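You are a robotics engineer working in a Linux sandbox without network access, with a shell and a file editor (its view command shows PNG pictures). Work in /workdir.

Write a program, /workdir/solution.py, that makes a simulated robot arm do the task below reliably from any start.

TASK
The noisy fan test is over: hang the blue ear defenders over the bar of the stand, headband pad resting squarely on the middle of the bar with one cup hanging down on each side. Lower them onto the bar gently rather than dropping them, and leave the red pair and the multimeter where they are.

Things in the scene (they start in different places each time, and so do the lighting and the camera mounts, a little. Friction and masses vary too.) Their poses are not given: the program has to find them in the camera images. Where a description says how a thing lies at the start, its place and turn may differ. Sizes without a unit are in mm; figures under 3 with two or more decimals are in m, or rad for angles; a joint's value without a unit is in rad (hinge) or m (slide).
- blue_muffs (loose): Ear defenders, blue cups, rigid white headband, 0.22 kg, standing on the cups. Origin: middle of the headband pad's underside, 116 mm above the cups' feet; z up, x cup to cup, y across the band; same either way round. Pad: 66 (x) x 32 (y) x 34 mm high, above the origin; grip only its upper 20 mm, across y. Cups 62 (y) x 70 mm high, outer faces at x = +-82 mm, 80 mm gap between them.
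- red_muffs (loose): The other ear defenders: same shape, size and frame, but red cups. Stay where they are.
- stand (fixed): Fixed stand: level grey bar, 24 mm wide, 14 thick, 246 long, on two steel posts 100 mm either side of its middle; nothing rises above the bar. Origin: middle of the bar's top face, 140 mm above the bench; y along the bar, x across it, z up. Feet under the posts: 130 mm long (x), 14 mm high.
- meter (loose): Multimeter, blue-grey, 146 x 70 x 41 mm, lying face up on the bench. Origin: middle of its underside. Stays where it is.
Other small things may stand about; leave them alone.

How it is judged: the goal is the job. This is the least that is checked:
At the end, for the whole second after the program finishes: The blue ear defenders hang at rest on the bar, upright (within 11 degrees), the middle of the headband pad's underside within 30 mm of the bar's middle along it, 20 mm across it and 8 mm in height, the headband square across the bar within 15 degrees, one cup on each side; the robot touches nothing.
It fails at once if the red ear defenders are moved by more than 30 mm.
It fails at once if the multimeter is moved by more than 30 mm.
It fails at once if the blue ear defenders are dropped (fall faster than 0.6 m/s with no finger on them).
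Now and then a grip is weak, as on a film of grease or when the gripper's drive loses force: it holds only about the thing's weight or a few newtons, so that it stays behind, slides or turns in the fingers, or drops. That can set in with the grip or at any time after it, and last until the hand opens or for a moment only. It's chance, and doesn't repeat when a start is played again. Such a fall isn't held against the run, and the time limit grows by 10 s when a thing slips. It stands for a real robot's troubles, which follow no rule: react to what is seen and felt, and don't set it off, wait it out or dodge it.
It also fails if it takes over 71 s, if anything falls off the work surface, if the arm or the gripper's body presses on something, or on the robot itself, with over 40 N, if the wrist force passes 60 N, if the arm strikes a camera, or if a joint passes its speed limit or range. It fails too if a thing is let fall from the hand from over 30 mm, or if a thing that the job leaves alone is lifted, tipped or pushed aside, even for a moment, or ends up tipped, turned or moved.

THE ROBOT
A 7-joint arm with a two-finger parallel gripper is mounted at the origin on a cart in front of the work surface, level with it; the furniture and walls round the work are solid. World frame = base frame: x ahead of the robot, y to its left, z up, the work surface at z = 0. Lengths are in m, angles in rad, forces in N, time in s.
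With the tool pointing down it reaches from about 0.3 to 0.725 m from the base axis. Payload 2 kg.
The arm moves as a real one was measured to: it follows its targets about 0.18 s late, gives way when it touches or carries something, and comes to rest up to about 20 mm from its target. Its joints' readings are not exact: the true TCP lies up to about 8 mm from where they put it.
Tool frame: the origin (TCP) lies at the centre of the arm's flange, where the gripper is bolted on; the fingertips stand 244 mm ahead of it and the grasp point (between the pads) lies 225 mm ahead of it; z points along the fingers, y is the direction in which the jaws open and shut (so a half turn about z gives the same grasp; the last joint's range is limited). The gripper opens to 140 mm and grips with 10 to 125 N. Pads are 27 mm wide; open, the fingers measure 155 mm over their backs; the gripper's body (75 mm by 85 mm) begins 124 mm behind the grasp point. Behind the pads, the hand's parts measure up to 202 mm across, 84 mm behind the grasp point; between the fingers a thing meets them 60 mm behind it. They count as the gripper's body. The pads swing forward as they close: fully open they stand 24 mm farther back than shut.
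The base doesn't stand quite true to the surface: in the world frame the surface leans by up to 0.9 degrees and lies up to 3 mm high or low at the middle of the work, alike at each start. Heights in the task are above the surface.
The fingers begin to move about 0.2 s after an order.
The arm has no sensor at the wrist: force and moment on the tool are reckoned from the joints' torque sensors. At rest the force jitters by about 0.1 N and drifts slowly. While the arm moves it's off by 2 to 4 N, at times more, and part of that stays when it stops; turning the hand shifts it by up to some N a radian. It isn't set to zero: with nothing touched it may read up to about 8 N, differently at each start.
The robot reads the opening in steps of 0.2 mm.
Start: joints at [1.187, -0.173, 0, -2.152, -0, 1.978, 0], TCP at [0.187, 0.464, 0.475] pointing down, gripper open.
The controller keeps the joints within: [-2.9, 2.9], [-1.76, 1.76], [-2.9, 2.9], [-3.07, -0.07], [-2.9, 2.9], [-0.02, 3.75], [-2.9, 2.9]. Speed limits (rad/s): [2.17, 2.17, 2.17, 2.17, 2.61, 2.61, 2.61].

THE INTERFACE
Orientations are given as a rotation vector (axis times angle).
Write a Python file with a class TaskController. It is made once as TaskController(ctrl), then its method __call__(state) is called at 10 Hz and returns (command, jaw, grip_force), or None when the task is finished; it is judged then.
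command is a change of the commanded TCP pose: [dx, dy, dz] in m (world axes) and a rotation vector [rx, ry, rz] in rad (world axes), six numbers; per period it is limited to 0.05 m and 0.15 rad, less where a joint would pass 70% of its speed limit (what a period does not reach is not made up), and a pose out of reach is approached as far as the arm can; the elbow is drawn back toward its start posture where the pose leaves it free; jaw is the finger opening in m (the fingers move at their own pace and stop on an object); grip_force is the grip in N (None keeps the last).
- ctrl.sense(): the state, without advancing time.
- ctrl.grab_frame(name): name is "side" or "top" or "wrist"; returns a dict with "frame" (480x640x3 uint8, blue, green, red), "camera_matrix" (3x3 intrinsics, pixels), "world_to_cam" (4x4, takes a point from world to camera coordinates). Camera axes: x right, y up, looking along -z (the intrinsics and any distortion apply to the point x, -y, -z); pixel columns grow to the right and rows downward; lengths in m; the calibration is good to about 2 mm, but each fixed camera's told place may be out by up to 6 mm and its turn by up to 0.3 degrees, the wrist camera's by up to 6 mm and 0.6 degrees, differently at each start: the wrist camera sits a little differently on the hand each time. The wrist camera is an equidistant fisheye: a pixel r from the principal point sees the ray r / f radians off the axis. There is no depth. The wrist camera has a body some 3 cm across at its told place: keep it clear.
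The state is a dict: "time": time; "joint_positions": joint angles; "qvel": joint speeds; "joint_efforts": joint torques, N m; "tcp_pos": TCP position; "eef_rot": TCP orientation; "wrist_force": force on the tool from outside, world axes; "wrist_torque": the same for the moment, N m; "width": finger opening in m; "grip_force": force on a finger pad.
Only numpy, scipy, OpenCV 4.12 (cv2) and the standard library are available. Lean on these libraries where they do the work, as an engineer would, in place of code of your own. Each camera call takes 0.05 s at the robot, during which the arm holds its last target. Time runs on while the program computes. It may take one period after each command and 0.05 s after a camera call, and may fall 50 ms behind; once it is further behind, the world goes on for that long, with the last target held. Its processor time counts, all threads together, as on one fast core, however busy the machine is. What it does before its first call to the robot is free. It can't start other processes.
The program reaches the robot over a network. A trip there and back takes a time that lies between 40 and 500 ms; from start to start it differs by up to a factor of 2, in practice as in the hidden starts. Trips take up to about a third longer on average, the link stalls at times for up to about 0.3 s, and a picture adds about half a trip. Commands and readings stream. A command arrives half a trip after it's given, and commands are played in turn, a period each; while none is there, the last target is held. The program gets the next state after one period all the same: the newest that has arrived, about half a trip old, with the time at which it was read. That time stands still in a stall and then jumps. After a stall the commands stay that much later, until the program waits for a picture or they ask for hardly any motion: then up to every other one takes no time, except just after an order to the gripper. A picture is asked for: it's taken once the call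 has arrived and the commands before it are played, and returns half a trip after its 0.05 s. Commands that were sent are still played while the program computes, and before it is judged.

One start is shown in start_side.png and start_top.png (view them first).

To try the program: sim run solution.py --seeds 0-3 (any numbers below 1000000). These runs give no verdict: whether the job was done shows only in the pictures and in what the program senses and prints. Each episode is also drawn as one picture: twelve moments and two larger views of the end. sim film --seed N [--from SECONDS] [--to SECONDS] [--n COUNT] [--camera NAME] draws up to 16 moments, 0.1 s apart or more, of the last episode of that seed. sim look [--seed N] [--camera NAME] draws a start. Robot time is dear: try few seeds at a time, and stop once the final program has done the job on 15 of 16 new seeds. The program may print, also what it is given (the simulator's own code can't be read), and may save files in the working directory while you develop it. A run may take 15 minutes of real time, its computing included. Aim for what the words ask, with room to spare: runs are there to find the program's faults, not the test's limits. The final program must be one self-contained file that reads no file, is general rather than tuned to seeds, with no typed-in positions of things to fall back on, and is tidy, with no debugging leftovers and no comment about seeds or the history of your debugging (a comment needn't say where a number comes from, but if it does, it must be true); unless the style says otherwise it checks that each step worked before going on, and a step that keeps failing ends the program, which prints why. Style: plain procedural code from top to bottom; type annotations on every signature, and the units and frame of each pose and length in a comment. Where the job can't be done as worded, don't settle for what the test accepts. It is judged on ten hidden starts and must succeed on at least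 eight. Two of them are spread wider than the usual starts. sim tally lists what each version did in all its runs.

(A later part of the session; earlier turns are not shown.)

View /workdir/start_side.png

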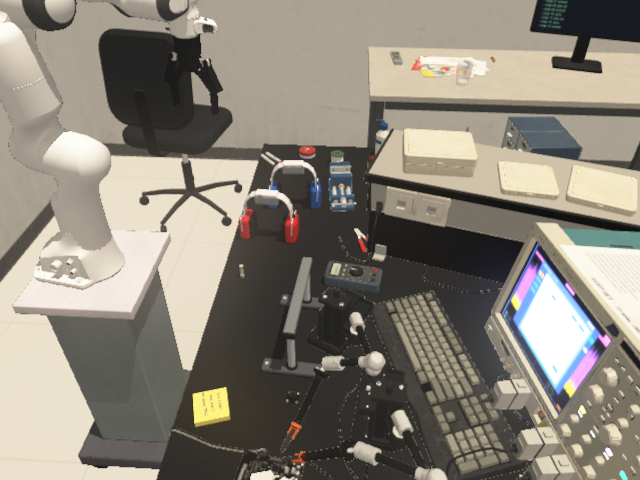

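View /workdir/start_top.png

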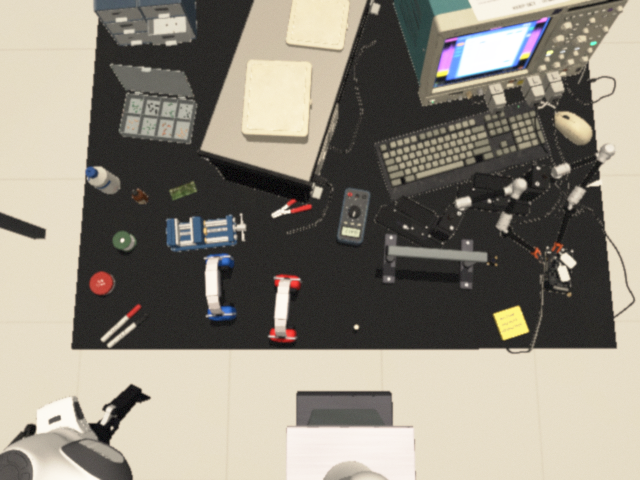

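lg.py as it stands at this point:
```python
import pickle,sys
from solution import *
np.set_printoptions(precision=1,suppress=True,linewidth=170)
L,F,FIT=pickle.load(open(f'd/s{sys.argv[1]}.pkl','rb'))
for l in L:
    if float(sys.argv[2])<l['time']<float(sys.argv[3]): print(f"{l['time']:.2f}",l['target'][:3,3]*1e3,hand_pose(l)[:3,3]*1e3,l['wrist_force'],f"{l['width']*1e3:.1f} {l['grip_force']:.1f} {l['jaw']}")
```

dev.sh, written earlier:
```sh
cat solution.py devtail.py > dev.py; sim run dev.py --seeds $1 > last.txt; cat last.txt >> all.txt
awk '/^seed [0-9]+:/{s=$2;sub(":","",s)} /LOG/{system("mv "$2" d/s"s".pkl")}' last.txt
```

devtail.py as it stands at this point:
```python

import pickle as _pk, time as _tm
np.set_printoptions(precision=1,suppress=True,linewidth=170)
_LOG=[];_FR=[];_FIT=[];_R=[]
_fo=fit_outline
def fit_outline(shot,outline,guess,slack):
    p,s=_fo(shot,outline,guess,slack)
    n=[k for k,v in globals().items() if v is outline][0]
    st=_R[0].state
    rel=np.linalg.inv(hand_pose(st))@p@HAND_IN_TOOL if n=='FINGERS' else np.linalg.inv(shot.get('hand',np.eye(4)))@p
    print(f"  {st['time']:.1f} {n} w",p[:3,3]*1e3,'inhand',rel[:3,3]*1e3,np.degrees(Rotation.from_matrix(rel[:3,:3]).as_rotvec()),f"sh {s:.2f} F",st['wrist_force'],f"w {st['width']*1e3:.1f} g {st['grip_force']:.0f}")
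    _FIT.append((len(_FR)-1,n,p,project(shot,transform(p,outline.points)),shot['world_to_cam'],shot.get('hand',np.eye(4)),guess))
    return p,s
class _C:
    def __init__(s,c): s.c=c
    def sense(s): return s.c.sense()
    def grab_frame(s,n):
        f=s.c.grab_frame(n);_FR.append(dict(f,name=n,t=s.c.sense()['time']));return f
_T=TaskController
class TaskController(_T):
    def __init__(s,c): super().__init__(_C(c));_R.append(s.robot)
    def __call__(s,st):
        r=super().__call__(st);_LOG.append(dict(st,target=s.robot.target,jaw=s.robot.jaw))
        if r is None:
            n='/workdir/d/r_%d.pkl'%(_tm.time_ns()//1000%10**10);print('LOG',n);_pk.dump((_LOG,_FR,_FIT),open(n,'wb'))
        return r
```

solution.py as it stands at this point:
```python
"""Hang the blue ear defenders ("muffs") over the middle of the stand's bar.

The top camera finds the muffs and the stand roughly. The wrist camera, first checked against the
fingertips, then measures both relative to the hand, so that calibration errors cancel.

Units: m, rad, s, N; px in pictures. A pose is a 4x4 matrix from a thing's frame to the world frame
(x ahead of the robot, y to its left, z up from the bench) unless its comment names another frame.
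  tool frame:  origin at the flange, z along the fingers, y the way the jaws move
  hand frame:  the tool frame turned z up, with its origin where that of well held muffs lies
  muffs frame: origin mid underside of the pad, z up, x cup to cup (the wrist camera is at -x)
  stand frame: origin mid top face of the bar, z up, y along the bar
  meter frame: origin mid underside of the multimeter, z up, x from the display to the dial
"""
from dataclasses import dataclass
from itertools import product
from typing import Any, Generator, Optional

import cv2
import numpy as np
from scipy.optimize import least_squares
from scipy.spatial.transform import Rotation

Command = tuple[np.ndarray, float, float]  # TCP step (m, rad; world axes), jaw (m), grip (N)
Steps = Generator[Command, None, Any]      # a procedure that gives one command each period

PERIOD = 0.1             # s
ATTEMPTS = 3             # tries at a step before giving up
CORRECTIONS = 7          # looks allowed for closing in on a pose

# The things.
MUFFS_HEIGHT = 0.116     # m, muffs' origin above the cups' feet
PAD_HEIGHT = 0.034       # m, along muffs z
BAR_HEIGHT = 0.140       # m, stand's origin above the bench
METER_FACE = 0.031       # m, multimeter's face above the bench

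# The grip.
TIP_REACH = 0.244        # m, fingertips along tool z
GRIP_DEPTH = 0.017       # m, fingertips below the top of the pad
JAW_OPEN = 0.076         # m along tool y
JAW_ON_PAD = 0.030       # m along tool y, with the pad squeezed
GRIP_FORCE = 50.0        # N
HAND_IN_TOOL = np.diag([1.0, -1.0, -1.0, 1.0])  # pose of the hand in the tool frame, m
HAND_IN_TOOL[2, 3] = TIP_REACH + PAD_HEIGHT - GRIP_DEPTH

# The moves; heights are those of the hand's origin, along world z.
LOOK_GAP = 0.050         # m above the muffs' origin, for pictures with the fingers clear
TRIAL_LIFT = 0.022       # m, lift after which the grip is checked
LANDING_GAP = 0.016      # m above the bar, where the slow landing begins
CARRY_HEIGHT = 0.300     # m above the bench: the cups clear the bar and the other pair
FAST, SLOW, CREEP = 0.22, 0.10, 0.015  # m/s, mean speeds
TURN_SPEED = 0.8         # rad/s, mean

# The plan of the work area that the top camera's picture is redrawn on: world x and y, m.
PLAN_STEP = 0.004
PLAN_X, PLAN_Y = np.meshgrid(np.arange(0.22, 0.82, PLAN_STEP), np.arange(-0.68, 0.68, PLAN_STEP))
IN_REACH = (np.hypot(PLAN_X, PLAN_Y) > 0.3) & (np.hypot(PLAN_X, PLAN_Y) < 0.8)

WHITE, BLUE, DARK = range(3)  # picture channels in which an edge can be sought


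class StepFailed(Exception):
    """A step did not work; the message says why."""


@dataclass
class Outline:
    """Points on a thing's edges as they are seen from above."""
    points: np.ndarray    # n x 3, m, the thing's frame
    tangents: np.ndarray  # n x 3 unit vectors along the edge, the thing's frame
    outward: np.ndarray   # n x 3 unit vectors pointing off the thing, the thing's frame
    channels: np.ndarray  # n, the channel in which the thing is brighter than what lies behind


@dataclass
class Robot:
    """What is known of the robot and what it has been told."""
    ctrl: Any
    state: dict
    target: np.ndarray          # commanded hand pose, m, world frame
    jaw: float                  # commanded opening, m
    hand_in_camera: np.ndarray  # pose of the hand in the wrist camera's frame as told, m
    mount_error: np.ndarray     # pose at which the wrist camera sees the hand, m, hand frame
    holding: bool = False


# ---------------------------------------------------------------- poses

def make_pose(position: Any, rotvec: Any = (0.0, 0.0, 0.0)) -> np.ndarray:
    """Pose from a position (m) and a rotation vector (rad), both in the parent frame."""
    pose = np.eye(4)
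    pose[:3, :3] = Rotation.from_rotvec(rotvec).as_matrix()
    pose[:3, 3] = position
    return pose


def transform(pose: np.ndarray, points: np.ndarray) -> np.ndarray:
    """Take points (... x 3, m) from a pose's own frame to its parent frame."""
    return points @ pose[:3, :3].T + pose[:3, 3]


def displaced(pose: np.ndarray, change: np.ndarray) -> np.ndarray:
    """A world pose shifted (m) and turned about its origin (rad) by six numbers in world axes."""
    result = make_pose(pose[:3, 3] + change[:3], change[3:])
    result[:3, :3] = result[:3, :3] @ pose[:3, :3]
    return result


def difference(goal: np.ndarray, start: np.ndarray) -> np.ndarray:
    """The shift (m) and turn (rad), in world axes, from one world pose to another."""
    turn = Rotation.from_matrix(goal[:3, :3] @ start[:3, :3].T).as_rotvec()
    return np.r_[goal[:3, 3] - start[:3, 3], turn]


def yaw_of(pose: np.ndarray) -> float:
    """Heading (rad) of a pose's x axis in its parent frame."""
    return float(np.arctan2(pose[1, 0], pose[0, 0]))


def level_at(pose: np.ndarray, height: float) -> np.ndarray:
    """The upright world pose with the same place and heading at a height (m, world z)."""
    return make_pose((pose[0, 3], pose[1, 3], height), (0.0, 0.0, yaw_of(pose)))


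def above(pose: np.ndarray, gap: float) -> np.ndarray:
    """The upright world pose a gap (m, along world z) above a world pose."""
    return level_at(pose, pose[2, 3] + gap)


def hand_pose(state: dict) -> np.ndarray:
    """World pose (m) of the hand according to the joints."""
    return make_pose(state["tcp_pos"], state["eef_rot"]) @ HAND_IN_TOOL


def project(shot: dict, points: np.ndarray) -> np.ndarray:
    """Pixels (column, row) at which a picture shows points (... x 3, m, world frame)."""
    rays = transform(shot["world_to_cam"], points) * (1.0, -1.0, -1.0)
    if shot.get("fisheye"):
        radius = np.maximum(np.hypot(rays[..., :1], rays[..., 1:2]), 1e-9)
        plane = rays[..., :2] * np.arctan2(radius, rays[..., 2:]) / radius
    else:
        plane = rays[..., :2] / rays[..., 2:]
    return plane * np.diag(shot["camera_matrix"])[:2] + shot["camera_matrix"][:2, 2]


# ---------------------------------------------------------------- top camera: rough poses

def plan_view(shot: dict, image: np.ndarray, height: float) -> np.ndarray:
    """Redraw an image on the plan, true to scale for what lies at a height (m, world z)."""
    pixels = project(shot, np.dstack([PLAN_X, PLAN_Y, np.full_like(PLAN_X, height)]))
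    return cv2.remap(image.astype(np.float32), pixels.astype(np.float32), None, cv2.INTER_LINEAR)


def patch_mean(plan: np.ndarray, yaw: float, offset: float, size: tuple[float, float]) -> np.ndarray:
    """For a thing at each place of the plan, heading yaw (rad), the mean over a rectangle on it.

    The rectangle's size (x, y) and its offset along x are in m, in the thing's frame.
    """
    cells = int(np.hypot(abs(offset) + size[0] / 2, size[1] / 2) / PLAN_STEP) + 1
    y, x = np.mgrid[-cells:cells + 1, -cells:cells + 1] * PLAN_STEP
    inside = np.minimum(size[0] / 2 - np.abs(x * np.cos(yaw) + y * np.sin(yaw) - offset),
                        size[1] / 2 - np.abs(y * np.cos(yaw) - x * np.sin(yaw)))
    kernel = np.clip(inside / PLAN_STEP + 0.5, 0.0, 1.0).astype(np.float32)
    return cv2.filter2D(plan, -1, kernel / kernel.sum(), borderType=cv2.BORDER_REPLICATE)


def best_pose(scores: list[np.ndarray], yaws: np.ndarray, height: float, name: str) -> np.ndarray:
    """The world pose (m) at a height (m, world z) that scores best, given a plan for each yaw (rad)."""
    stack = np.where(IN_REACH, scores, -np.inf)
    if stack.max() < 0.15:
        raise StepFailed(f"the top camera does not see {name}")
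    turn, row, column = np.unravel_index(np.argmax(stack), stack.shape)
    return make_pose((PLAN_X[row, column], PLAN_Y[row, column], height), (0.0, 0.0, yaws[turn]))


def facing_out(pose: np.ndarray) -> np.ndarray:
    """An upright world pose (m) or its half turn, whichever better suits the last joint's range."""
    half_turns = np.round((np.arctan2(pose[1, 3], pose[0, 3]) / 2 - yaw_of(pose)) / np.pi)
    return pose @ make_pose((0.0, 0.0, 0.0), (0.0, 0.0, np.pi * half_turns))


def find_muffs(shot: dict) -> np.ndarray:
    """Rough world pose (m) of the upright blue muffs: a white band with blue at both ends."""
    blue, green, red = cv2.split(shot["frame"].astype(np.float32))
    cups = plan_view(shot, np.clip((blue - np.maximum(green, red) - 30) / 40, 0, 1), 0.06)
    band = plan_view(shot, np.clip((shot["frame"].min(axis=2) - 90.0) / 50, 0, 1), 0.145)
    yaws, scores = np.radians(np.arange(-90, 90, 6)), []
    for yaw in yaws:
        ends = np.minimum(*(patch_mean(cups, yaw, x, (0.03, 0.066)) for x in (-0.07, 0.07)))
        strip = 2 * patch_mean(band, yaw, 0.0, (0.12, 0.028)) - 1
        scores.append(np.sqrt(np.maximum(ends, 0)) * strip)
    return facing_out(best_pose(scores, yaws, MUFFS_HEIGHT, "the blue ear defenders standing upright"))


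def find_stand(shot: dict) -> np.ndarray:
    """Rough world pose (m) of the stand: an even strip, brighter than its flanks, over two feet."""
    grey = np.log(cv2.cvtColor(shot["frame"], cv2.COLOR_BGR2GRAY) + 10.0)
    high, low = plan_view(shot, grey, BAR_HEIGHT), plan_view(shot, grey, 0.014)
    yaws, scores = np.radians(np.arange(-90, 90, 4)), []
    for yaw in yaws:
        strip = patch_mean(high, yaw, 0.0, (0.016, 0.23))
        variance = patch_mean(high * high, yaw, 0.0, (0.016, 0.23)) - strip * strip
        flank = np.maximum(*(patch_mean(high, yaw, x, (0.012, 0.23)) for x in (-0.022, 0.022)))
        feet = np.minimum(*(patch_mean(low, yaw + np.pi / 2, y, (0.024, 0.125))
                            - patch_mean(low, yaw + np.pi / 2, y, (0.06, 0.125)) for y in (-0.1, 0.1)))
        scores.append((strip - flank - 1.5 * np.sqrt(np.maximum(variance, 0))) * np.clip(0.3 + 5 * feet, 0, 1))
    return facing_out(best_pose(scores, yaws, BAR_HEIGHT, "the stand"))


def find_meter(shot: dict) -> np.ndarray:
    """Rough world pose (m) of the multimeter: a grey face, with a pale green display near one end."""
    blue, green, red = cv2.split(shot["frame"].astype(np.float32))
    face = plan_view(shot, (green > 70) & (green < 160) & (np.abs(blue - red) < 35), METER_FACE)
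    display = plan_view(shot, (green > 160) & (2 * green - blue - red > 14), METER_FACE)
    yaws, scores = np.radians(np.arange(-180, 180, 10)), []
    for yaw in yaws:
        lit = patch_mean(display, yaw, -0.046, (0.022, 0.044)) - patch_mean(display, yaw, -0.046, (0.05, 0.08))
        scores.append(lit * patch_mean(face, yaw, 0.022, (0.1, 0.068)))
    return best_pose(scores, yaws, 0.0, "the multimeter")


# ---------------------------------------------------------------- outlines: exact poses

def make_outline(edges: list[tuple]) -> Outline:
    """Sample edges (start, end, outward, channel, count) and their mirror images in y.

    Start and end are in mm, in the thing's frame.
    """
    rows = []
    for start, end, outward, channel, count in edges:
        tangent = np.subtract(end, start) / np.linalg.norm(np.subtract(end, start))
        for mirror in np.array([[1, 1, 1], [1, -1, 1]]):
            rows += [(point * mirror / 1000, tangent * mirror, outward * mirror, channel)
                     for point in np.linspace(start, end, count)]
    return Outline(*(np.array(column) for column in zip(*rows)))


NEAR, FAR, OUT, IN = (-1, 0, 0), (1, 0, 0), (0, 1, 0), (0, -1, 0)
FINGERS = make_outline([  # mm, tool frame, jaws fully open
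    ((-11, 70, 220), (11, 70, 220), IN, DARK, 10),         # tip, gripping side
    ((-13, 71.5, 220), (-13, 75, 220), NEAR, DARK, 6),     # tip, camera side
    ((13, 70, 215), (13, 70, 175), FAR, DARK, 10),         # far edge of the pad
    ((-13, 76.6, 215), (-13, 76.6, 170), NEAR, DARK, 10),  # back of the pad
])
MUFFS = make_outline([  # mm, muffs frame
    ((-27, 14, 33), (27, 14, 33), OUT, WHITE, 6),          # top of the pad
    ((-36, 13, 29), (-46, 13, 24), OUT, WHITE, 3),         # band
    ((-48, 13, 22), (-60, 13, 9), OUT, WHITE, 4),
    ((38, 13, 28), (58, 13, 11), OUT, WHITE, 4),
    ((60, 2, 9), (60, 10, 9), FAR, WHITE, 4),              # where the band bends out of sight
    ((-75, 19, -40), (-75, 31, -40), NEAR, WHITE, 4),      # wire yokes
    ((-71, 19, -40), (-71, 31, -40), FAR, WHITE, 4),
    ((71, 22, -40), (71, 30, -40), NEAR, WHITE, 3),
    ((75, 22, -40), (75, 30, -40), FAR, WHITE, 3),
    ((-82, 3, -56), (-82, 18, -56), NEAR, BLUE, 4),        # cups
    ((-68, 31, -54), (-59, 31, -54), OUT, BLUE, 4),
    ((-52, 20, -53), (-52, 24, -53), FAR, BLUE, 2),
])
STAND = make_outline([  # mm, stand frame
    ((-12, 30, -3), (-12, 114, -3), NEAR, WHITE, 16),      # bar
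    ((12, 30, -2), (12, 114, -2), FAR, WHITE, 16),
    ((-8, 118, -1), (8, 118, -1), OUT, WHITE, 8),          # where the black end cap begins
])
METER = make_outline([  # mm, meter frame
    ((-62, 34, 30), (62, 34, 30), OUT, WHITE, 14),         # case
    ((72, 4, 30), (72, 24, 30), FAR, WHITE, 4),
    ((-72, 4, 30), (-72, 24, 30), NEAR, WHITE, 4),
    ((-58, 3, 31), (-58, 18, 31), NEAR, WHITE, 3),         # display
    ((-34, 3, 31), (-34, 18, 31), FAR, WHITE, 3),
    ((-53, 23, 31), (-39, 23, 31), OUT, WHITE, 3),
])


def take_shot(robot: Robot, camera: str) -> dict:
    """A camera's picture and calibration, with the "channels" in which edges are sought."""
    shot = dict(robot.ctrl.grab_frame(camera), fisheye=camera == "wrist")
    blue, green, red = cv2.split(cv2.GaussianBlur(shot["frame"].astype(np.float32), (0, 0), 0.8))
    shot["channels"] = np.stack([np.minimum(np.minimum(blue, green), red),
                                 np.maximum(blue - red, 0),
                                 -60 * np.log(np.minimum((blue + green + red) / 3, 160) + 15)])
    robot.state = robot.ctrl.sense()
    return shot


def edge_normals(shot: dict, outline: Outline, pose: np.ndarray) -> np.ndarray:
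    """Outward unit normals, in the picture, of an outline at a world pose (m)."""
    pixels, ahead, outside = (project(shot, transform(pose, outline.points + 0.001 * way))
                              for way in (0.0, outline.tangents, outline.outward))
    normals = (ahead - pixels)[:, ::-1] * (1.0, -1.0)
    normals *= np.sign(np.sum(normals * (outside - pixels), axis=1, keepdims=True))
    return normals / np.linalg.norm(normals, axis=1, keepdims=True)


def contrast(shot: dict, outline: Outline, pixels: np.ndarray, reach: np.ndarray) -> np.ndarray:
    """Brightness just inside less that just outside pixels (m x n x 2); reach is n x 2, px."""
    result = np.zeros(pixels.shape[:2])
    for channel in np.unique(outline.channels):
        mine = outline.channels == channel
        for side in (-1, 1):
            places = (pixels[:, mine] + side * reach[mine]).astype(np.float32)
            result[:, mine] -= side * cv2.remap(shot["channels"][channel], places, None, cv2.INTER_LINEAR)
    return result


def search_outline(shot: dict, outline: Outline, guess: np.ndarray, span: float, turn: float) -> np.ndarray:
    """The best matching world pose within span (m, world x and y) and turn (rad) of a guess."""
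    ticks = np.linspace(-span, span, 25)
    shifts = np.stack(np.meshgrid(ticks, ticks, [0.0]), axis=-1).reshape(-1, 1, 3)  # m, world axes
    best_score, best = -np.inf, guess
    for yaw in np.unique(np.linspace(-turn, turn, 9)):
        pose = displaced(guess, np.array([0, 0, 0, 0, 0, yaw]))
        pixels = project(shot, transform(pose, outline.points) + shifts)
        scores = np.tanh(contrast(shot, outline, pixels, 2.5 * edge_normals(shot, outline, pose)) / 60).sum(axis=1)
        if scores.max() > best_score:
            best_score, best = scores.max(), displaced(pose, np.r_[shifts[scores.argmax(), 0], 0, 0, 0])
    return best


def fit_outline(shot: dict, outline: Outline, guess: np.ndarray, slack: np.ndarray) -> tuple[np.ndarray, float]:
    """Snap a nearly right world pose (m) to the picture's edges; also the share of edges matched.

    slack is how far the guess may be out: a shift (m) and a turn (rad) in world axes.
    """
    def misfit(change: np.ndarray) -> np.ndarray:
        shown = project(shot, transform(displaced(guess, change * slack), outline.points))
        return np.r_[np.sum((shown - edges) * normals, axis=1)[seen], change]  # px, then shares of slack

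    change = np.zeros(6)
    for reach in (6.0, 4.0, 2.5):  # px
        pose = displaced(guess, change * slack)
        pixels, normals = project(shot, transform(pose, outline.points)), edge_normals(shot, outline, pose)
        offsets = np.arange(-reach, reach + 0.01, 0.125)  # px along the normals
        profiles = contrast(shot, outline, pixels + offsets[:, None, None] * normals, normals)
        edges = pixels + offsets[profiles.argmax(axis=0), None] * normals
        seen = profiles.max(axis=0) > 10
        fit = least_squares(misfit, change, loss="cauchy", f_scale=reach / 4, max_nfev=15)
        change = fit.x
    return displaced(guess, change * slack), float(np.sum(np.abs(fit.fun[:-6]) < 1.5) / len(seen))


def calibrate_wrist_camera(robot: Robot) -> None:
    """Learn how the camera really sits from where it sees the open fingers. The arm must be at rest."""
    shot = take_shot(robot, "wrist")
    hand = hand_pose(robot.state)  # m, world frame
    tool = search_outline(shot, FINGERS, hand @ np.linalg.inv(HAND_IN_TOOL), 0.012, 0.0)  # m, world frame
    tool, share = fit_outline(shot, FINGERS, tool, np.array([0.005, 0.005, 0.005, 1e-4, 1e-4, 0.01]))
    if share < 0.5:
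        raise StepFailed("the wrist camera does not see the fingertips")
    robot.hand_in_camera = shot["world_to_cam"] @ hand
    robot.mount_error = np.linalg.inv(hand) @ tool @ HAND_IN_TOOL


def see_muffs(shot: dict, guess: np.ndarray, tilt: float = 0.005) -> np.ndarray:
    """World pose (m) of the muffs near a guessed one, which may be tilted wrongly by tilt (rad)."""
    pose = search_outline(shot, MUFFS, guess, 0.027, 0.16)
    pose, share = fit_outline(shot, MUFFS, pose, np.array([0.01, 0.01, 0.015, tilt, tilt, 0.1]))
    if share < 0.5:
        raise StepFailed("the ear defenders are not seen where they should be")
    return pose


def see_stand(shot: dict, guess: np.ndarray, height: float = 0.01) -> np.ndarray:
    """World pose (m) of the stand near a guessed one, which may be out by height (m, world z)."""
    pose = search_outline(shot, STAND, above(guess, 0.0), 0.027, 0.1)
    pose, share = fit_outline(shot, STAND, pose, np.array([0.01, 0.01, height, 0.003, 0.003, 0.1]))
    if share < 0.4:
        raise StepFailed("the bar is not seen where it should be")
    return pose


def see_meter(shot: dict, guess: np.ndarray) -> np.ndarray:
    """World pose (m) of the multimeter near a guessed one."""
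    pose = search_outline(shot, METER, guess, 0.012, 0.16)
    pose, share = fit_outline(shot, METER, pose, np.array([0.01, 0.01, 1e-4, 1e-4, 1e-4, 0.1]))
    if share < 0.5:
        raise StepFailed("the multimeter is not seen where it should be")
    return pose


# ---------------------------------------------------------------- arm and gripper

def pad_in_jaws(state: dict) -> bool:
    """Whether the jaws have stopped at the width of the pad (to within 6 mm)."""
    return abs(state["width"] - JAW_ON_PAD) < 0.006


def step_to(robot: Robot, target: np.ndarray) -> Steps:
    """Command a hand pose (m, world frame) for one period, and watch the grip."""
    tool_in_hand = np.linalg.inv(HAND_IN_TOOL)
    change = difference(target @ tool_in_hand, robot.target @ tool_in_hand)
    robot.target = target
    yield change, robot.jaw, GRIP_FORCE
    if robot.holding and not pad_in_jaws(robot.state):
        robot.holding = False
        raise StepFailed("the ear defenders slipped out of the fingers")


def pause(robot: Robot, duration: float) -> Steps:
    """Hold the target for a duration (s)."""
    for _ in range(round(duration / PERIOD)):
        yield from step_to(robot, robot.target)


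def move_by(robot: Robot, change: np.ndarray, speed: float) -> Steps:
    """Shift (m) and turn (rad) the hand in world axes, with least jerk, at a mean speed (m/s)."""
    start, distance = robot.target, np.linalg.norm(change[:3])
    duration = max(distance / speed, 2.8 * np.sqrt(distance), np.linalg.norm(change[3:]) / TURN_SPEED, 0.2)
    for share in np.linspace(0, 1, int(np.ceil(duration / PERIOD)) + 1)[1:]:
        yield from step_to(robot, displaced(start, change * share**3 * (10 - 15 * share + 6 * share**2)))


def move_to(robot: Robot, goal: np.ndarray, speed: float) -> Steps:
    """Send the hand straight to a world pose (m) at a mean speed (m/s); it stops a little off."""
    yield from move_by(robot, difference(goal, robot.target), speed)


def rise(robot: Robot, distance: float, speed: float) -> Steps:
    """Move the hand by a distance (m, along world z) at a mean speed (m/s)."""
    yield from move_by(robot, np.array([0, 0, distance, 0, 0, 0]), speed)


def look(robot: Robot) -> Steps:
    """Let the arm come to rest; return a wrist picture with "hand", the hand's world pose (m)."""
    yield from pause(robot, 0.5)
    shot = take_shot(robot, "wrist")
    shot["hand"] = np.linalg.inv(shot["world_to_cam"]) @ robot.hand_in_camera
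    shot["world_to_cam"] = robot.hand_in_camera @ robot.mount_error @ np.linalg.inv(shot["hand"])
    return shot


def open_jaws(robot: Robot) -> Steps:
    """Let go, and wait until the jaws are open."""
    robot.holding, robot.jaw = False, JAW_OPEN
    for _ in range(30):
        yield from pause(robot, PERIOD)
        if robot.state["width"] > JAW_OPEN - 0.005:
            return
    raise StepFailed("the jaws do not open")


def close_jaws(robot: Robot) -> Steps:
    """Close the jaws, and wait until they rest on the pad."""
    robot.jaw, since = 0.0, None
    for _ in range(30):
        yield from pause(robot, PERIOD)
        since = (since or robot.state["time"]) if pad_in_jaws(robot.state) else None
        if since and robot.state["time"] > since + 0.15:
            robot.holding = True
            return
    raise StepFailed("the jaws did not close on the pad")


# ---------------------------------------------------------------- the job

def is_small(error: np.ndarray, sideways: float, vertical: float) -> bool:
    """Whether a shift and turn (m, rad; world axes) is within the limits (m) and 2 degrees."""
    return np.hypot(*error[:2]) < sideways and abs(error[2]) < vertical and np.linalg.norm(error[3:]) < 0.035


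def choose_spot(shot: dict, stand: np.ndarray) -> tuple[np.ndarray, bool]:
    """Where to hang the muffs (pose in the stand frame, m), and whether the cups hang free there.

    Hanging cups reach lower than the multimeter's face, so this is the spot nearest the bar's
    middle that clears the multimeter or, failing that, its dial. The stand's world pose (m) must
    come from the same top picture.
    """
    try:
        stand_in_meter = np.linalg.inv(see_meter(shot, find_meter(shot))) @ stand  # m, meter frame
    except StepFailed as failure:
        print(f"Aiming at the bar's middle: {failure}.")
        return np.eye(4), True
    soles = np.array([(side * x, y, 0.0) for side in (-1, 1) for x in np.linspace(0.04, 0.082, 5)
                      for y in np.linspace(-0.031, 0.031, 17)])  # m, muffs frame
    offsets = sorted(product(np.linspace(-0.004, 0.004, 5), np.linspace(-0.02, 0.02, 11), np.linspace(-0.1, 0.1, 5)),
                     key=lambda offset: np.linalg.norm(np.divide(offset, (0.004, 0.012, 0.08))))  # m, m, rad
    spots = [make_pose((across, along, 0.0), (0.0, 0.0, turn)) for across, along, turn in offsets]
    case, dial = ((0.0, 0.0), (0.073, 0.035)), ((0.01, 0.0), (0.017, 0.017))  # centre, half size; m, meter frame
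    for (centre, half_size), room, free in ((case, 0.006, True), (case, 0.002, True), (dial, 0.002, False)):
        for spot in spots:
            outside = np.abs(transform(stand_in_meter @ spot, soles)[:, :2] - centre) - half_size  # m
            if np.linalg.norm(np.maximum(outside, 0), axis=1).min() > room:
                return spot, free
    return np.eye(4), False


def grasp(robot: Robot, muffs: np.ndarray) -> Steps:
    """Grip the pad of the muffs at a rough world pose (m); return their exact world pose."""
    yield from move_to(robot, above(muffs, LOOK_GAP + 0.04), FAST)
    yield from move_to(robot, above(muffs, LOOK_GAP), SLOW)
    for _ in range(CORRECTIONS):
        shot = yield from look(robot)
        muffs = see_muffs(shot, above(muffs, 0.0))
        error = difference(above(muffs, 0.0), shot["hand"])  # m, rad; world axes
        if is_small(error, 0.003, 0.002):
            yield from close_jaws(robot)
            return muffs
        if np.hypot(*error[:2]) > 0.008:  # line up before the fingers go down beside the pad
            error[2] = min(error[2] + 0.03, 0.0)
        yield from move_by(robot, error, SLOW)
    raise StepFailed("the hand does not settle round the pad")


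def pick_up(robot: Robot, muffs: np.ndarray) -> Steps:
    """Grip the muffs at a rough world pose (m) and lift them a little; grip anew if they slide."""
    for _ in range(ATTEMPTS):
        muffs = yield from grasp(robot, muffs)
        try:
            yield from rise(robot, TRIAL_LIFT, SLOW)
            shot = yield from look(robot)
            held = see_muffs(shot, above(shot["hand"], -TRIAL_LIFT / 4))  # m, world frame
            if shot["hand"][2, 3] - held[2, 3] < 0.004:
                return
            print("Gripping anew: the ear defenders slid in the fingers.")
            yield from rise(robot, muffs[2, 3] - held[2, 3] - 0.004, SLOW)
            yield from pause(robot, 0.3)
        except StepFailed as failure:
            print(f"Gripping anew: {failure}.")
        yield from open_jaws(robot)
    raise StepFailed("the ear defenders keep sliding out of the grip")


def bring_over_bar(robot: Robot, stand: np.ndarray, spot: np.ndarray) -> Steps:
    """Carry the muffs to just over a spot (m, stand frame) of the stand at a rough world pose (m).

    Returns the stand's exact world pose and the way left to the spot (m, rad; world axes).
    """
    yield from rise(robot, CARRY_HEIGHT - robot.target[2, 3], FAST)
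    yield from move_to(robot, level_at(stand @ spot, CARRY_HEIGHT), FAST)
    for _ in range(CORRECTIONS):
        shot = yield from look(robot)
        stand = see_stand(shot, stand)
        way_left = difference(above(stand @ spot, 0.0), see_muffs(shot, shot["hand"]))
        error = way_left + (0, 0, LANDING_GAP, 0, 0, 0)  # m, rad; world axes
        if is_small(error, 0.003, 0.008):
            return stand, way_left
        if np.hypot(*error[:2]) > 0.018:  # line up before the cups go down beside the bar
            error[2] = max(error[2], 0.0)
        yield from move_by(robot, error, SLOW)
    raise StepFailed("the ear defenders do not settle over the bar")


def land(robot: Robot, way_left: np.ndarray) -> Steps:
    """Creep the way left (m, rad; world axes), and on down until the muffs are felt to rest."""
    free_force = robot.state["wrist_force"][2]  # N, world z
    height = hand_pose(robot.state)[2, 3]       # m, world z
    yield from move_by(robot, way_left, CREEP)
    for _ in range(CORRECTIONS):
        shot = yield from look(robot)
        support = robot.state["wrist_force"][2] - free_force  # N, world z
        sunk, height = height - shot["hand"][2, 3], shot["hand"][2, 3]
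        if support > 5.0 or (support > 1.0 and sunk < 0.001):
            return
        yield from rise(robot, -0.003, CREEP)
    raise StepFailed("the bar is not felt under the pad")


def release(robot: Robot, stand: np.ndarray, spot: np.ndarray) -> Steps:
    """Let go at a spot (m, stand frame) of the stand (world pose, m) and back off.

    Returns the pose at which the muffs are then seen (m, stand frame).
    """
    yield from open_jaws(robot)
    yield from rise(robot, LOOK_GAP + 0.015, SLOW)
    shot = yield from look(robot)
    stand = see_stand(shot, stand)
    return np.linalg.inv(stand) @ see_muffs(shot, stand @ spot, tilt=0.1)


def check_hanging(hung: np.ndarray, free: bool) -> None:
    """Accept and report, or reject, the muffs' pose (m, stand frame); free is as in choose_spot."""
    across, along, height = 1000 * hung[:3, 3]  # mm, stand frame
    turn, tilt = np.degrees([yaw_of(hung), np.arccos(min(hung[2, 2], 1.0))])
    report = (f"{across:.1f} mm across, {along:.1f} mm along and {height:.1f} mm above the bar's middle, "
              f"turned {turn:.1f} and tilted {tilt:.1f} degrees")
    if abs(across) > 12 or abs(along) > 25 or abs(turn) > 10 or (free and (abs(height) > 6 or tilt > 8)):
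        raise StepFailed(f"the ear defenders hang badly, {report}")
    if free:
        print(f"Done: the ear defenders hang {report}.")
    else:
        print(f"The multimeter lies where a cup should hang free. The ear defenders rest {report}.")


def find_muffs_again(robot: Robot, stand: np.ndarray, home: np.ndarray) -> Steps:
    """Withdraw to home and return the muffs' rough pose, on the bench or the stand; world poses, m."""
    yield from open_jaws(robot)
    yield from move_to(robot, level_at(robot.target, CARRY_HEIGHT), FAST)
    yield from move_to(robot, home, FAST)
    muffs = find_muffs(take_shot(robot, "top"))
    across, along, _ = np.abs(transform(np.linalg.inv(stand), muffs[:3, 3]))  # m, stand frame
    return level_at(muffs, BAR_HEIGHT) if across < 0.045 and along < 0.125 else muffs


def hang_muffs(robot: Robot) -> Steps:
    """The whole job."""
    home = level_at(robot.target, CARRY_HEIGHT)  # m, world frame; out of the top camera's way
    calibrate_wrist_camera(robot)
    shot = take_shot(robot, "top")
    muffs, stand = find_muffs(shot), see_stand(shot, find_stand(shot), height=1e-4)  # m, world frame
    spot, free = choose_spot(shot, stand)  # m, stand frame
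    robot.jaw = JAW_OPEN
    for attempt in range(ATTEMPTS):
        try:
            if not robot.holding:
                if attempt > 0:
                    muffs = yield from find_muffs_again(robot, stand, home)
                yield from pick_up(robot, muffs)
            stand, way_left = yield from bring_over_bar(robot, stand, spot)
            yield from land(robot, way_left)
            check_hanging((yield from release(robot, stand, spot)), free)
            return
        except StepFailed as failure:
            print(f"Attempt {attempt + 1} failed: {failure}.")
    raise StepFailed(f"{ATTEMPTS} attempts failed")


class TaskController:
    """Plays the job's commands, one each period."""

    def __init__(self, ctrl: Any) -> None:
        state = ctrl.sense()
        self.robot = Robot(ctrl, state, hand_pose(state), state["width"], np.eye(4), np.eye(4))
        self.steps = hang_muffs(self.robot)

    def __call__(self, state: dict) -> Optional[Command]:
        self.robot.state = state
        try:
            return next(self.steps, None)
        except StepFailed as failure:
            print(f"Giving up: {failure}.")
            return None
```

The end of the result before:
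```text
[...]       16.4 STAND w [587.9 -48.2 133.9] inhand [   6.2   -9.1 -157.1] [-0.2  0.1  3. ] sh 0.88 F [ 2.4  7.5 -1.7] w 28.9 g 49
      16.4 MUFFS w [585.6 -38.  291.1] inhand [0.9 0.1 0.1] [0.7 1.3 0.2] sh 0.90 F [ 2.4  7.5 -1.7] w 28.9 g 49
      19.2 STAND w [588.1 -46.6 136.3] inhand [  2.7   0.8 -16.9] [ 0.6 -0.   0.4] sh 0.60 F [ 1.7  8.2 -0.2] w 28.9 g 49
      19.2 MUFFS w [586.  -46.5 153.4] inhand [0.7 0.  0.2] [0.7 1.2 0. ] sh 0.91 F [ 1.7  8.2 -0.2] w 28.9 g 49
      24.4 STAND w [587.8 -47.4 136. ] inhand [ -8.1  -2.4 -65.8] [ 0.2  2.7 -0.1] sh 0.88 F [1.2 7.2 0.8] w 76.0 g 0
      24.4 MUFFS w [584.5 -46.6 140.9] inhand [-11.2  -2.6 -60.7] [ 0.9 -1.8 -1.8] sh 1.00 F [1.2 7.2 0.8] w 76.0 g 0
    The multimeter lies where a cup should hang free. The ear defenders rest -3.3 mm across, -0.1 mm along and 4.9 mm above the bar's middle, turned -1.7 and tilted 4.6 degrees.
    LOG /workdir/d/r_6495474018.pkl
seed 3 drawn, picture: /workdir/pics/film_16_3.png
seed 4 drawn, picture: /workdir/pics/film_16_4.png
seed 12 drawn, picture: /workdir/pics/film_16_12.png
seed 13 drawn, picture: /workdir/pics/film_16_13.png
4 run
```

```bash
cd /workdir; sim film --seed 12 --from 24 --to 32 --n 9 --camera side; python3 lg.py 3 15 19.6 | cut -c1-100;  python3 lg.py 3 24.5 32 | cut -c1-100; ls -t pics | head -2; cp pics/$(ls -t pics | head -1) m2.png
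```

View /workdir/m2.png

```text
picture: /workdir/pics/part_1_12.png
15.21 [504.7 316.4 149.7] [502.9 322.3 132.5] [-0.7  0.9 -4.8] 28.9 49.0 0.0
15.34 [504.7 316.4 160.3] [502.8 322.3 132.5] [-0.6  0.8 -4.7] 28.9 49.0 0.0
15.42 [504.7 316.4 176.9] [502.8 322.3 132.5] [-0.6  0.8 -4.8] 28.9 49.0 0.0
15.51 [504.7 316.4 198.2] [502.8 322.3 132.5] [-0.6  0.8 -4.9] 28.9 49.0 0.0
15.62 [504.7 316.4 222.1] [502.8 322.3 132.5] [-0.6  0.9 -4.7] 28.9 49.0 0.0
15.74 [504.7 316.4 246. ] [502.3 322.  133. ] [ 0.5  1.  -5.3] 28.9 49.0 0.0
15.83 [504.7 316.4 267.3] [501.3 321.4 136.2] [ 0.8 -0.  -5.1] 28.9 49.0 0.0
15.93 [504.7 316.4 283.9] [500.4 320.9 144.7] [ 0.8 -0.  -4.4] 28.9 49.0 0.0
16.01 [504.7 316.4 294.5] [500.  320.8 157.7] [ 1.2 -0.4 -5.4] 28.9 49.0 0.0
16.12 [504.7 316.4 299.2] [499.9 321.  183.1] [ 0.  -0.8 -4.3] 28.9 49.0 0.0
16.22 [504.7 316.4 300. ] [499.6 321.1 206.5] [ 0.1  0.3 -2.7] 28.9 49.0 0.0
16.31 [504.7 315.9 300. ] [499.2 321.1 230.3] [ 1.3 -0.1 -2.5] 28.9 49.0 0.0
16.44 [504.7 312.9 300. ] [498.7 320.9 259.7] [ 0.2 -0.1 -2. ] 28.9 49.0 0.0
16.54 [504.7 305.7 300. ] [498.7 320.9 275.4] [-0.4  0.3 -3.1] 28.9 49.0 0.0
16.63 [504.7 292.9 300. ] [498.9 321.  284.5] [-0.3  0.9 -3.3] 28.9 49.0 0.0
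16.73 [504.7 274.3 300. ] [499.1 321.1 288.9] [-0.3  0.1 -3.8] 28.9 49.0 0.0
16.83 [504.7 249.7 300. ] [499.  320.8 290. ] [-1.   0.2 -4.6] 28.9 49.0 0.0
16.93 [504.6 219.6 300. ] [499.1 320.  289.9] [-1.2  1.1 -4.3] 28.9 49.0 0.0
17.04 [504.6 185.  300. ] [500.4 316.8 289.7] [-1.1  2.2 -3.4] 28.9 49.0 0.0
17.12 [504.6 146.8 300. ] [502.7 311.9 289.6] [-0.2  2.7 -2.7] 28.7 50.2 0.0
17.24 [504.5 106.5 300. ] [507.  299.2 289.1] [ 1.2  3.6 -2.6] 28.7 49.6 0.0
17.32 [504.5  65.4 300. ] [509.7 283.9 288.9] [ 0.9  3.  -2.2] 28.7 49.6 0.0
17.44 [504.4  25.  300. ] [512.3 253.7 289.5] [ 1.3  2.9 -2.6] 28.7 49.6 0.0
17.52 [504.4 -13.1 300. ] [513.5 226.6 290.6] [ 1.5  2.3 -4.3] 28.7 49.6 0.0
17.63 [504.4 -47.8 300. ] [514.2 186.2 292.2] [ 2.   1.1 -2.3] 28.7 49.6 0.0
17.74 [504.3 -77.8 300. ] [513.8 141.8 293.5] [ 1.8  1.2 -2.2] 28.7 49.6 0.0
17.84 [ 504.3 -102.4  300. ] [512.8  99.1 294. ] [ 2.   1.7 -2.9] 28.7 49.6 0.0
17.92 [ 504.3 -121.1  300. ] [511.6  67.1 294.1] [ 2.   0.4 -1.8] 28.7 49.6 0.0
18.04 [ 504.3 -133.8  300. ] [509.2  16.  293.7] [ 0.9 -2.6 -2.9] 28.7 49.6 0.0
18.12 [ 504.3 -141.1  300. ] [507.8 -12.5 293.3] [ 2.3 -1.5 -1.5] 28.7 49.6 0.0
18.24 [ 504.3 -144.1  300. ] [504.9 -54.6 292.6] [ 2.6 -2.3 -1.9] 28.7 49.6 0.0
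18.34 [ 504.3 -144.5  300. ] [501.1 -82.2 292.2] [ 3.7 -1.8 -2.8] 28.7 49.6 0.0
18.42 [ 504.3 -144.5  300. ] [498.  -99.1 292. ] [ 2.3 -3.3 -3.9] 28.7 49.6 0.0
18.53 [ 504.3 -144.5  300. ] [ 494.  -118.1  291.4] [ 2.3 -2.6 -3.7] 28.7 49.6 0.0
18.63 [ 504.3 -144.5  300. ] [ 492.6 -128.6  291.1] [ 2.3 -0.5 -3.4] 28.7 49.6 0.0
18.74 [ 504.3 -144.5  300. ] [ 492.7 -135.9  290.8] [ 1.4  0.  -3.2] 28.7 49.6 0.0
18.81 [ 504.3 -144.5  300. ] [ 493.  -138.5  290.6] [ 2.2  0.3 -3.5] 28.7 49.6 0.0
18.91 [ 504.3 -144.5  299.5] [ 493.5 -140.4  290.2] [ 2.   0.4 -3. ] 28.7 49.6 0.0
24.92 [ 512.  -142.7  161.6] [ 508.6 -144.   153. ] [ 2.3 -0.7 -2.2] 28.7 49.6 0.0
25.02 [ 511.9 -142.7  160.2] [ 508.6 -144.   153. ] [ 2.2 -0.5 -2.3] 28.7 49.6 0.0
25.14 [ 511.9 -142.6  158.2] [ 508.6 -144.   153. ] [ 2.3 -0.8 -2.2] 28.7 49.6 0.0
25.24 [ 511.8 -142.6  155.6] [ 508.6 -144.   153. ] [ 2.3 -0.5 -2.3] 28.7 49.6 0.0
25.34 [ 511.7 -142.6  152.9] [ 508.6 -144.   153. ] [ 2.2 -0.6 -2.3] 28.7 49.6 0.0
25.43 [ 511.6 -142.6  150.3] [ 508.6 -144.   152.9] [ 2.2 -0.7 -2.2] 28.7 49.6 0.0
25.53 [ 511.6 -142.5  148.3] [ 508.6 -144.   152.3] [ 2.2 -0.7 -2.2] 28.7 49.6 0.0
25.63 [ 511.5 -142.5  146.9] [ 508.5 -143.9  151.3] [ 2.2 -1.  -1.8] 28.7 49.6 0.0
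25.74 [ 511.5 -142.5  146.3] [ 508.1 -143.7  149.5] [ 1.8 -0.7 -1.2] 28.7 49.6 0.0
25.84 [ 511.5 -142.5  146.2] [ 507.7 -143.6  147.4] [ 2.4 -1.  -1.5] 28.7 49.6 0.0
25.94 [ 511.5 -142.5  146.2] [ 507.1 -143.3  145.1] [ 2.4 -0.9 -1.3] 28.7 49.6 0.0
26.04 [ 511.5 -142.5  146.2] [ 506.5 -143.1  143. ] [ 1.9 -1.  -1.8] 28.7 49.6 0.0
26.13 [ 511.5 -142.5  146.2] [ 506.1 -142.9  141.4] [ 2.1 -0.3 -1.9] 28.7 49.6 0.0
26.23 [ 511.5 -142.5  146.2] [ 505.7 -142.8  140.3] [ 2.1 -0.2 -2.1] 28.7 49.6 0.0
26.34 [ 511.5 -142.5  146.2] [ 505.5 -142.7  139.7] [ 2.  -0.3 -2.2] 28.7 49.6 0.0
26.44 [ 511.5 -142.5  144.7] [ 505.5 -142.7  139.6] [ 1.9 -0.3 -2.2] 28.7 49.6 0.0
27.02 [ 511.5 -142.5  143.2] [ 505.6 -142.7  139.7] [ 1.9 -0.3 -2. ] 28.7 49.6 0.0
27.12 [ 511.5 -142.5  143.2] [ 505.6 -142.7  139.7] [ 2.  -0.4 -2. ] 28.7 49.6 0.0
27.21 [ 511.5 -142.5  143.2] [ 505.6 -142.7  139.7] [ 2.1 -0.4 -2.1] 28.7 49.6 0.0
27.32 [ 511.5 -142.5  143.2] [ 505.6 -142.7  139.7] [ 2.  -0.5 -2. ] 28.7 49.6 0.0
27.43 [ 511.5 -142.5  143.2] [ 505.6 -142.7  139.3] [ 1.7 -0.5 -2.4] 28.7 49.6 0.0
27.50 [ 511.5 -142.5  143.2] [ 505.6 -142.6  138.8] [ 1.6 -0.3 -2.4] 28.7 49.6 0.0
27.62 [ 511.5 -142.5  141.7] [ 505.2 -142.6  137.8] [ 1.8 -0.7 -2.8] 28.7 49.6 0.0
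28.20 [ 511.5 -142.5  140.2] [ 505.  -142.5  137.4] [ 1.7 -1.  -2.7] 28.7 49.6 0.0
28.33 [ 511.5 -142.5  140.2] [ 505.  -142.5  137.4] [ 1.7 -1.2 -2.7] 28.7 49.6 0.0
28.43 [ 511.5 -142.5  140.2] [ 505.  -142.5  137.4] [ 1.7 -1.1 -2.8] 28.7 49.6 0.0
28.53 [ 511.5 -142.5  140.2] [ 505.  -142.5  137.4] [ 1.8 -1.2 -2.7] 28.7 49.6 0.0
28.62 [ 511.5 -142.5  140.2] [ 505.1 -142.5  137.1] [ 1.9 -1.  -2.7] 28.7 49.6 0.0
28.73 [ 511.5 -142.5  140.2] [ 505.1 -142.4  136.4] [ 0.9 -0.7 -0.1] 28.7 49.8 0.0
28.82 [ 511.5 -142.5  140.2] [ 505.1 -142.5  136.5] [ 1.3 -0.5 -0.3] 28.7 49.8 0.076
29.40 [ 511.5 -142.5  140.2] [ 505.1 -142.5  136.5] [ 1.3 -0.6 -0.3] 28.7 49.8 0.076
29.49 [ 511.5 -142.5  140.2] [ 505.1 -142.5  136.5] [ 1.2 -0.6 -0.3] 28.7 49.8 0.076
29.60 [ 511.5 -142.5  140.2] [ 505.1 -142.5  136.5] [ 1.4 -0.8 -0.5] 28.7 49.8 0.076
29.68 [ 511.5 -142.5  140.2] [ 505.1 -142.5  136.5] [ 1.4 -0.7 -0.3] 28.7 49.8 0.076
29.80 [ 511.5 -142.5  140.2] [ 505.1 -142.4  136.4] [ 1.6 -0.9 -0.6] 32.6 0.0 0.076
29.90 [ 511.5 -142.5  140.2] [ 506.2 -142.8  136.7] [ 1.7 -0.8  0.5] 57.1 0.0 0.076
29.99 [ 511.5 -142.5  141.3] [ 506.8 -143.   136.9] [ 1.7 -0.8  0.5] 75.7 0.0 0.076
30.10 [ 511.5 -142.5  147. ] [ 506.9 -143.1  136.9] [ 1.6 -0.8  0.3] 76.0 0.0 0.076
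30.20 [ 511.5 -142.5  158.1] [ 506.9 -143.1  136.9] [ 1.6 -0.8  0.4] 76.0 0.0 0.076
30.29 [ 511.5 -142.5  172.7] [ 506.9 -143.1  136.9] [ 1.5 -0.8  0.3] 76.0 0.0 0.076
30.38 [ 511.5 -142.5  187.3] [ 506.9 -143.1  136.9] [ 1.8 -0.8  0.2] 76.0 0.0 0.076
30.50 [ 511.5 -142.5  198.5] [ 506.9 -143.1  136.9] [ 1.7 -0.7  0.2] 76.0 0.0 0.076
30.60 [ 511.5 -142.5  204.2] [ 507.3 -143.2  137.7] [ 1.5 -0.5 -0.6] 76.0 0.0 0.076
30.67 [ 511.5 -142.5  205.2] [ 508.6 -143.6  140.1] [ 1.4 -0.7 -1.2] 76.0 0.0 0.076
30.79 [ 511.5 -142.5  205.2] [ 510.9 -144.2  150.9] [ 1.4 -0.1 -1.1] 76.0 0.0 0.076
30.89 [ 511.5 -142.5  205.2] [ 511.5 -144.3  164.1] [ 1.2 -1.1  0.3] 76.0 0.0 0.076
31.00 [ 511.5 -142.5  205.2] [ 511.7 -144.2  180. ] [ 1.7 -0.7  0.6] 76.0 0.0 0.076
31.10 [ 511.5 -142.5  205.2] [ 511.9 -144.2  192.2] [ 2.2 -1.  -0.1] 76.0 0.0 0.076
31.20 [ 511.5 -142.5  205.2] [ 512.1 -144.2  199. ] [ 2.4 -1.4  0.8] 76.0 0.0 0.076
31.30 [ 511.5 -142.5  205.2] [ 512.1 -144.1  200.7] [ 2.5 -1.7 -0.4] 76.0 0.0 0.076
part_1_12.png
film_16_13.png
```

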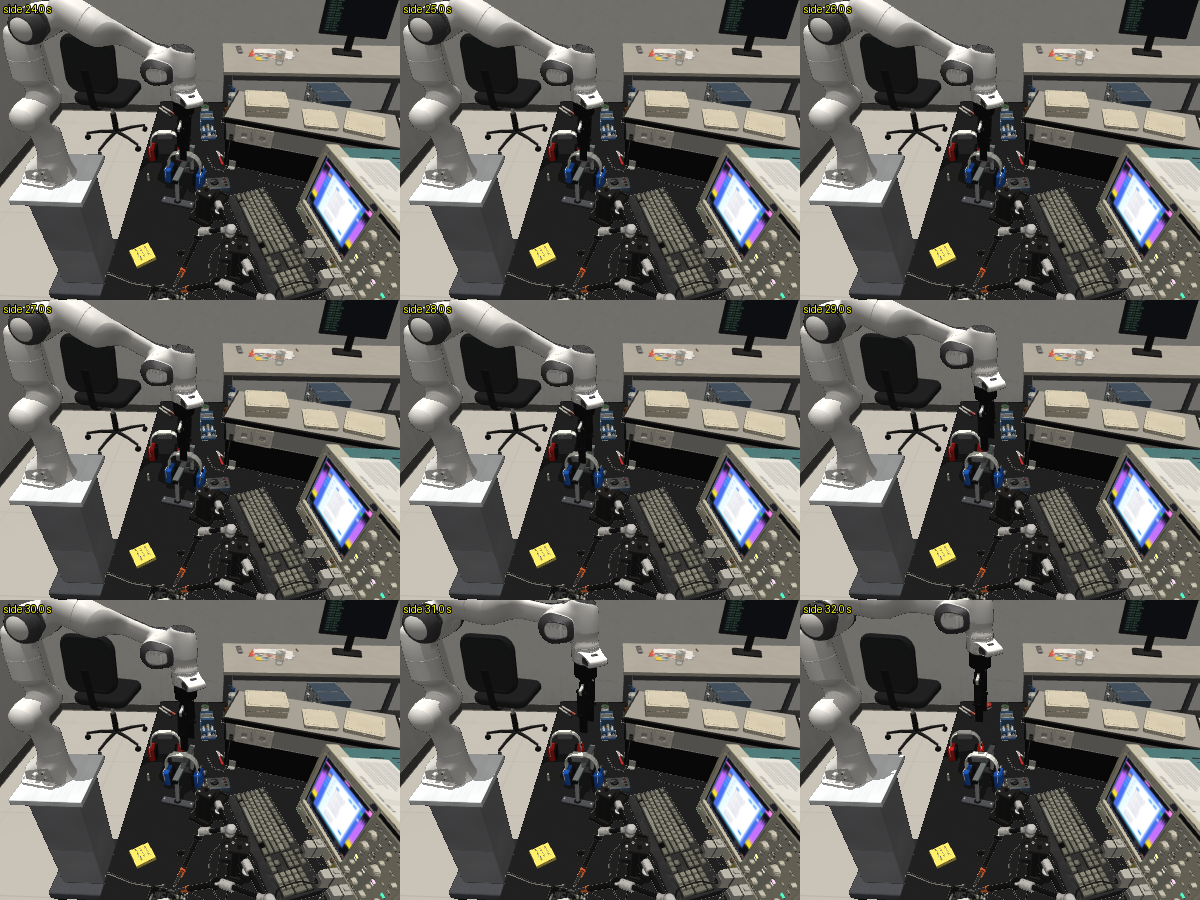

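```bash
cd /workdir; cat > ed4.py <<'E'
exec(open('edlib.py').read())
between("    case, dial = ","\n\ndef grasp(",'''
    def clearances(spot: np.ndarray) -> np.ndarray:
        outside = np.abs(transform(stand_in_meter @ spot, soles)[:, :2]) - (0.073, 0.035)  # m, meter frame
        return np.linalg.norm(np.maximum(outside, 0), axis=1)

    for room in (0.006, 0.002):  # m
        for spot in spots:
            if clearances(spot).min() > room:
                return spot, True
    propped_sides = np.unique(np.sign(soles[clearances(np.eye(4)) <= 0.002, 0]))
    return make_pose((0.007 * propped_sides.sum(), 0.0, 0.0)), False
''')
between("    Hanging cups reach lower",'    """\n    try','''    Hanging cups reach lower than the multimeter's face, so this is the spot nearest the bar's
    middle that clears the multimeter. If none does, it allows for the pad leaning away from the cup
    that is propped up. The stand's world pose (m) must come from the same top picture.
''')
rep('''            error[2] = max(error[2], 0.0)
''','''            error[2] = max(error[2], 0.0)
        elif abs(error[2]) < 0.008:
            error[2] = 0.0
''')
between("    height = hand_pose(robot.state)[2, 3]","    raise StepFailed(\"the bar is not felt",'''    hand = hand_pose(robot.state)               # m, world frame
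    goal = displaced(hand, way_left)            # m, world frame
    yield from move_by(robot, way_left - (0, 0, 0.002, 0, 0, 0), CREEP)
    for _ in range(CORRECTIONS):
        shot = yield from look(robot)
        support = robot.state["wrist_force"][2] - free_force  # N, world z
        if support > 5.0 or (support > 1.0 and hand[2, 3] - shot["hand"][2, 3] < 0.001):
            return
        hand = shot["hand"]
        yield from move_by(robot, np.r_[goal[:2, 3] - hand[:2, 3], -0.003, 0, 0, 0], CREEP)
''')
between("    if abs(across) > 12","\n\ndef find_muffs_again",'''    if not free:
        print(f"Not as asked: the multimeter lies under a cup. The ear defenders rest {report}.")
    elif abs(across) > 12 or abs(along) > 25 or abs(height) > 6 or abs(turn) > 10 or tilt > 8:
        raise StepFailed(f"the ear defenders hang badly, {report}")
    else:
        print(f"Done: the ear defenders hang {report}.")
''')
rep('''            print(f"Attempt {attempt + 1} failed: {failure}.")
''','''            print(f"Attempt {attempt + 1} failed: {failure}.")
        if robot.state["time"] > LAST_START and not robot.holding:
            raise StepFailed("no time is left for another attempt")
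''')
rep("CORRECTIONS = 7","LAST_START = 50.0        # s, after which a new attempt could not be finished\nCORRECTIONS = 7")
open('solution.py','w').write(s)
E
python3 ed4.py; sed -i "s/if r is None:/if r is None or (st['time']>69 and len(_R)<2 and not _R.append(0)):/" devtail.py; bash dev.sh 12,5,6,7,8,9,10,11; grep -v -e inhand -e LOG -e drawn last.txt
```

```text
seed 12: ran (33.27 s, 2.66 s of it while the program computed)
  peaks (forces smoothed over 0.04 s; joint_speed as a share of its limit): {'wrist_N': 4.13, 'joint_speed': 0.51}
  printed:
    Not as asked: the multimeter lies under a cup. The ear defenders rest 0.8 mm across, 0.2 mm along and 0.9 mm above the bar's middle, turned 0.4 and tilted 3.4 degrees.
seed 5: ran (32.66 s, 2.56 s of it while the program computed)
  peaks (forces smoothed over 0.04 s; joint_speed as a share of its limit): {'wrist_N': 4.13, 'joint_speed': 0.68}
  printed:
    Done: the ear defenders hang 0.6 mm across, -0.1 mm along and 0.1 mm above the bar's middle, turned -0.3 and tilted 0.7 degrees.
seed 6: ran (33.27 s, 2.62 s of it while the program computed)
  peaks (forces smoothed over 0.04 s; joint_speed as a share of its limit): {'wrist_N': 2.98, 'joint_speed': 0.7}
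  printed:
    Done: the ear defenders hang 1.4 mm across, -0.5 mm along and -0.6 mm above the bar's middle, turned -0.2 and tilted 0.6 degrees.
seed 7: ran (38.57 s, 2.89 s of it while the program computed)
  peaks (forces smoothed over 0.04 s; joint_speed as a share of its limit): {'wrist_N': 4.15, 'joint_speed': 0.53}
  printed:
    Done: the ear defenders hang -0.6 mm across, 0.1 mm along and -0.9 mm above the bar's middle, turned -0.0 and tilted 0.7 degrees.
seed 8: ran (27.47 s, 2.24 s of it while the program computed)
  peaks (forces smoothed over 0.04 s; joint_speed as a share of its limit): {'wrist_N': 3.17, 'joint_speed': 0.25}
  printed:
    Done: the ear defenders hang 0.3 mm across, 0.9 mm along and -0.5 mm above the bar's middle, turned -0.9 and tilted 0.5 degrees.
seed 9: ran (30.42 s, 2.52 s of it while the program computed)
  peaks (forces smoothed over 0.04 s; joint_speed as a share of its limit): {'wrist_N': 4.42, 'joint_speed': 0.37}
  printed:
    Done: the ear defenders hang 3.2 mm across, -1.5 mm along and -0.2 mm above the bar's middle, turned -0.2 and tilted 0.7 degrees.
seed 10: stopped at 19.99 s: the force at the wrist passed 60 N (19.99 s, 2.18 s of it while the program computed)
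  peaks (forces smoothed over 0.04 s; joint_speed as a share of its limit): {'wrist_N': 60.04, 'joint_speed': 0.23}
  printed:
seed 11: ran (46.13 s, 3.69 s of it while the program computed)
  peaks (forces smoothed over 0.04 s; joint_speed as a share of its limit): {'wrist_N': 26.17, 'joint_speed': 0.38}
  printed:
    Attempt 1 failed: the ear defenders do not settle over the bar.
    Attempt 2 failed: the ear defenders are not seen where they should be.
    Attempt 3 failed: the ear defenders are not seen where they should be.
    Giving up: 3 attempts failed.
8 run
```

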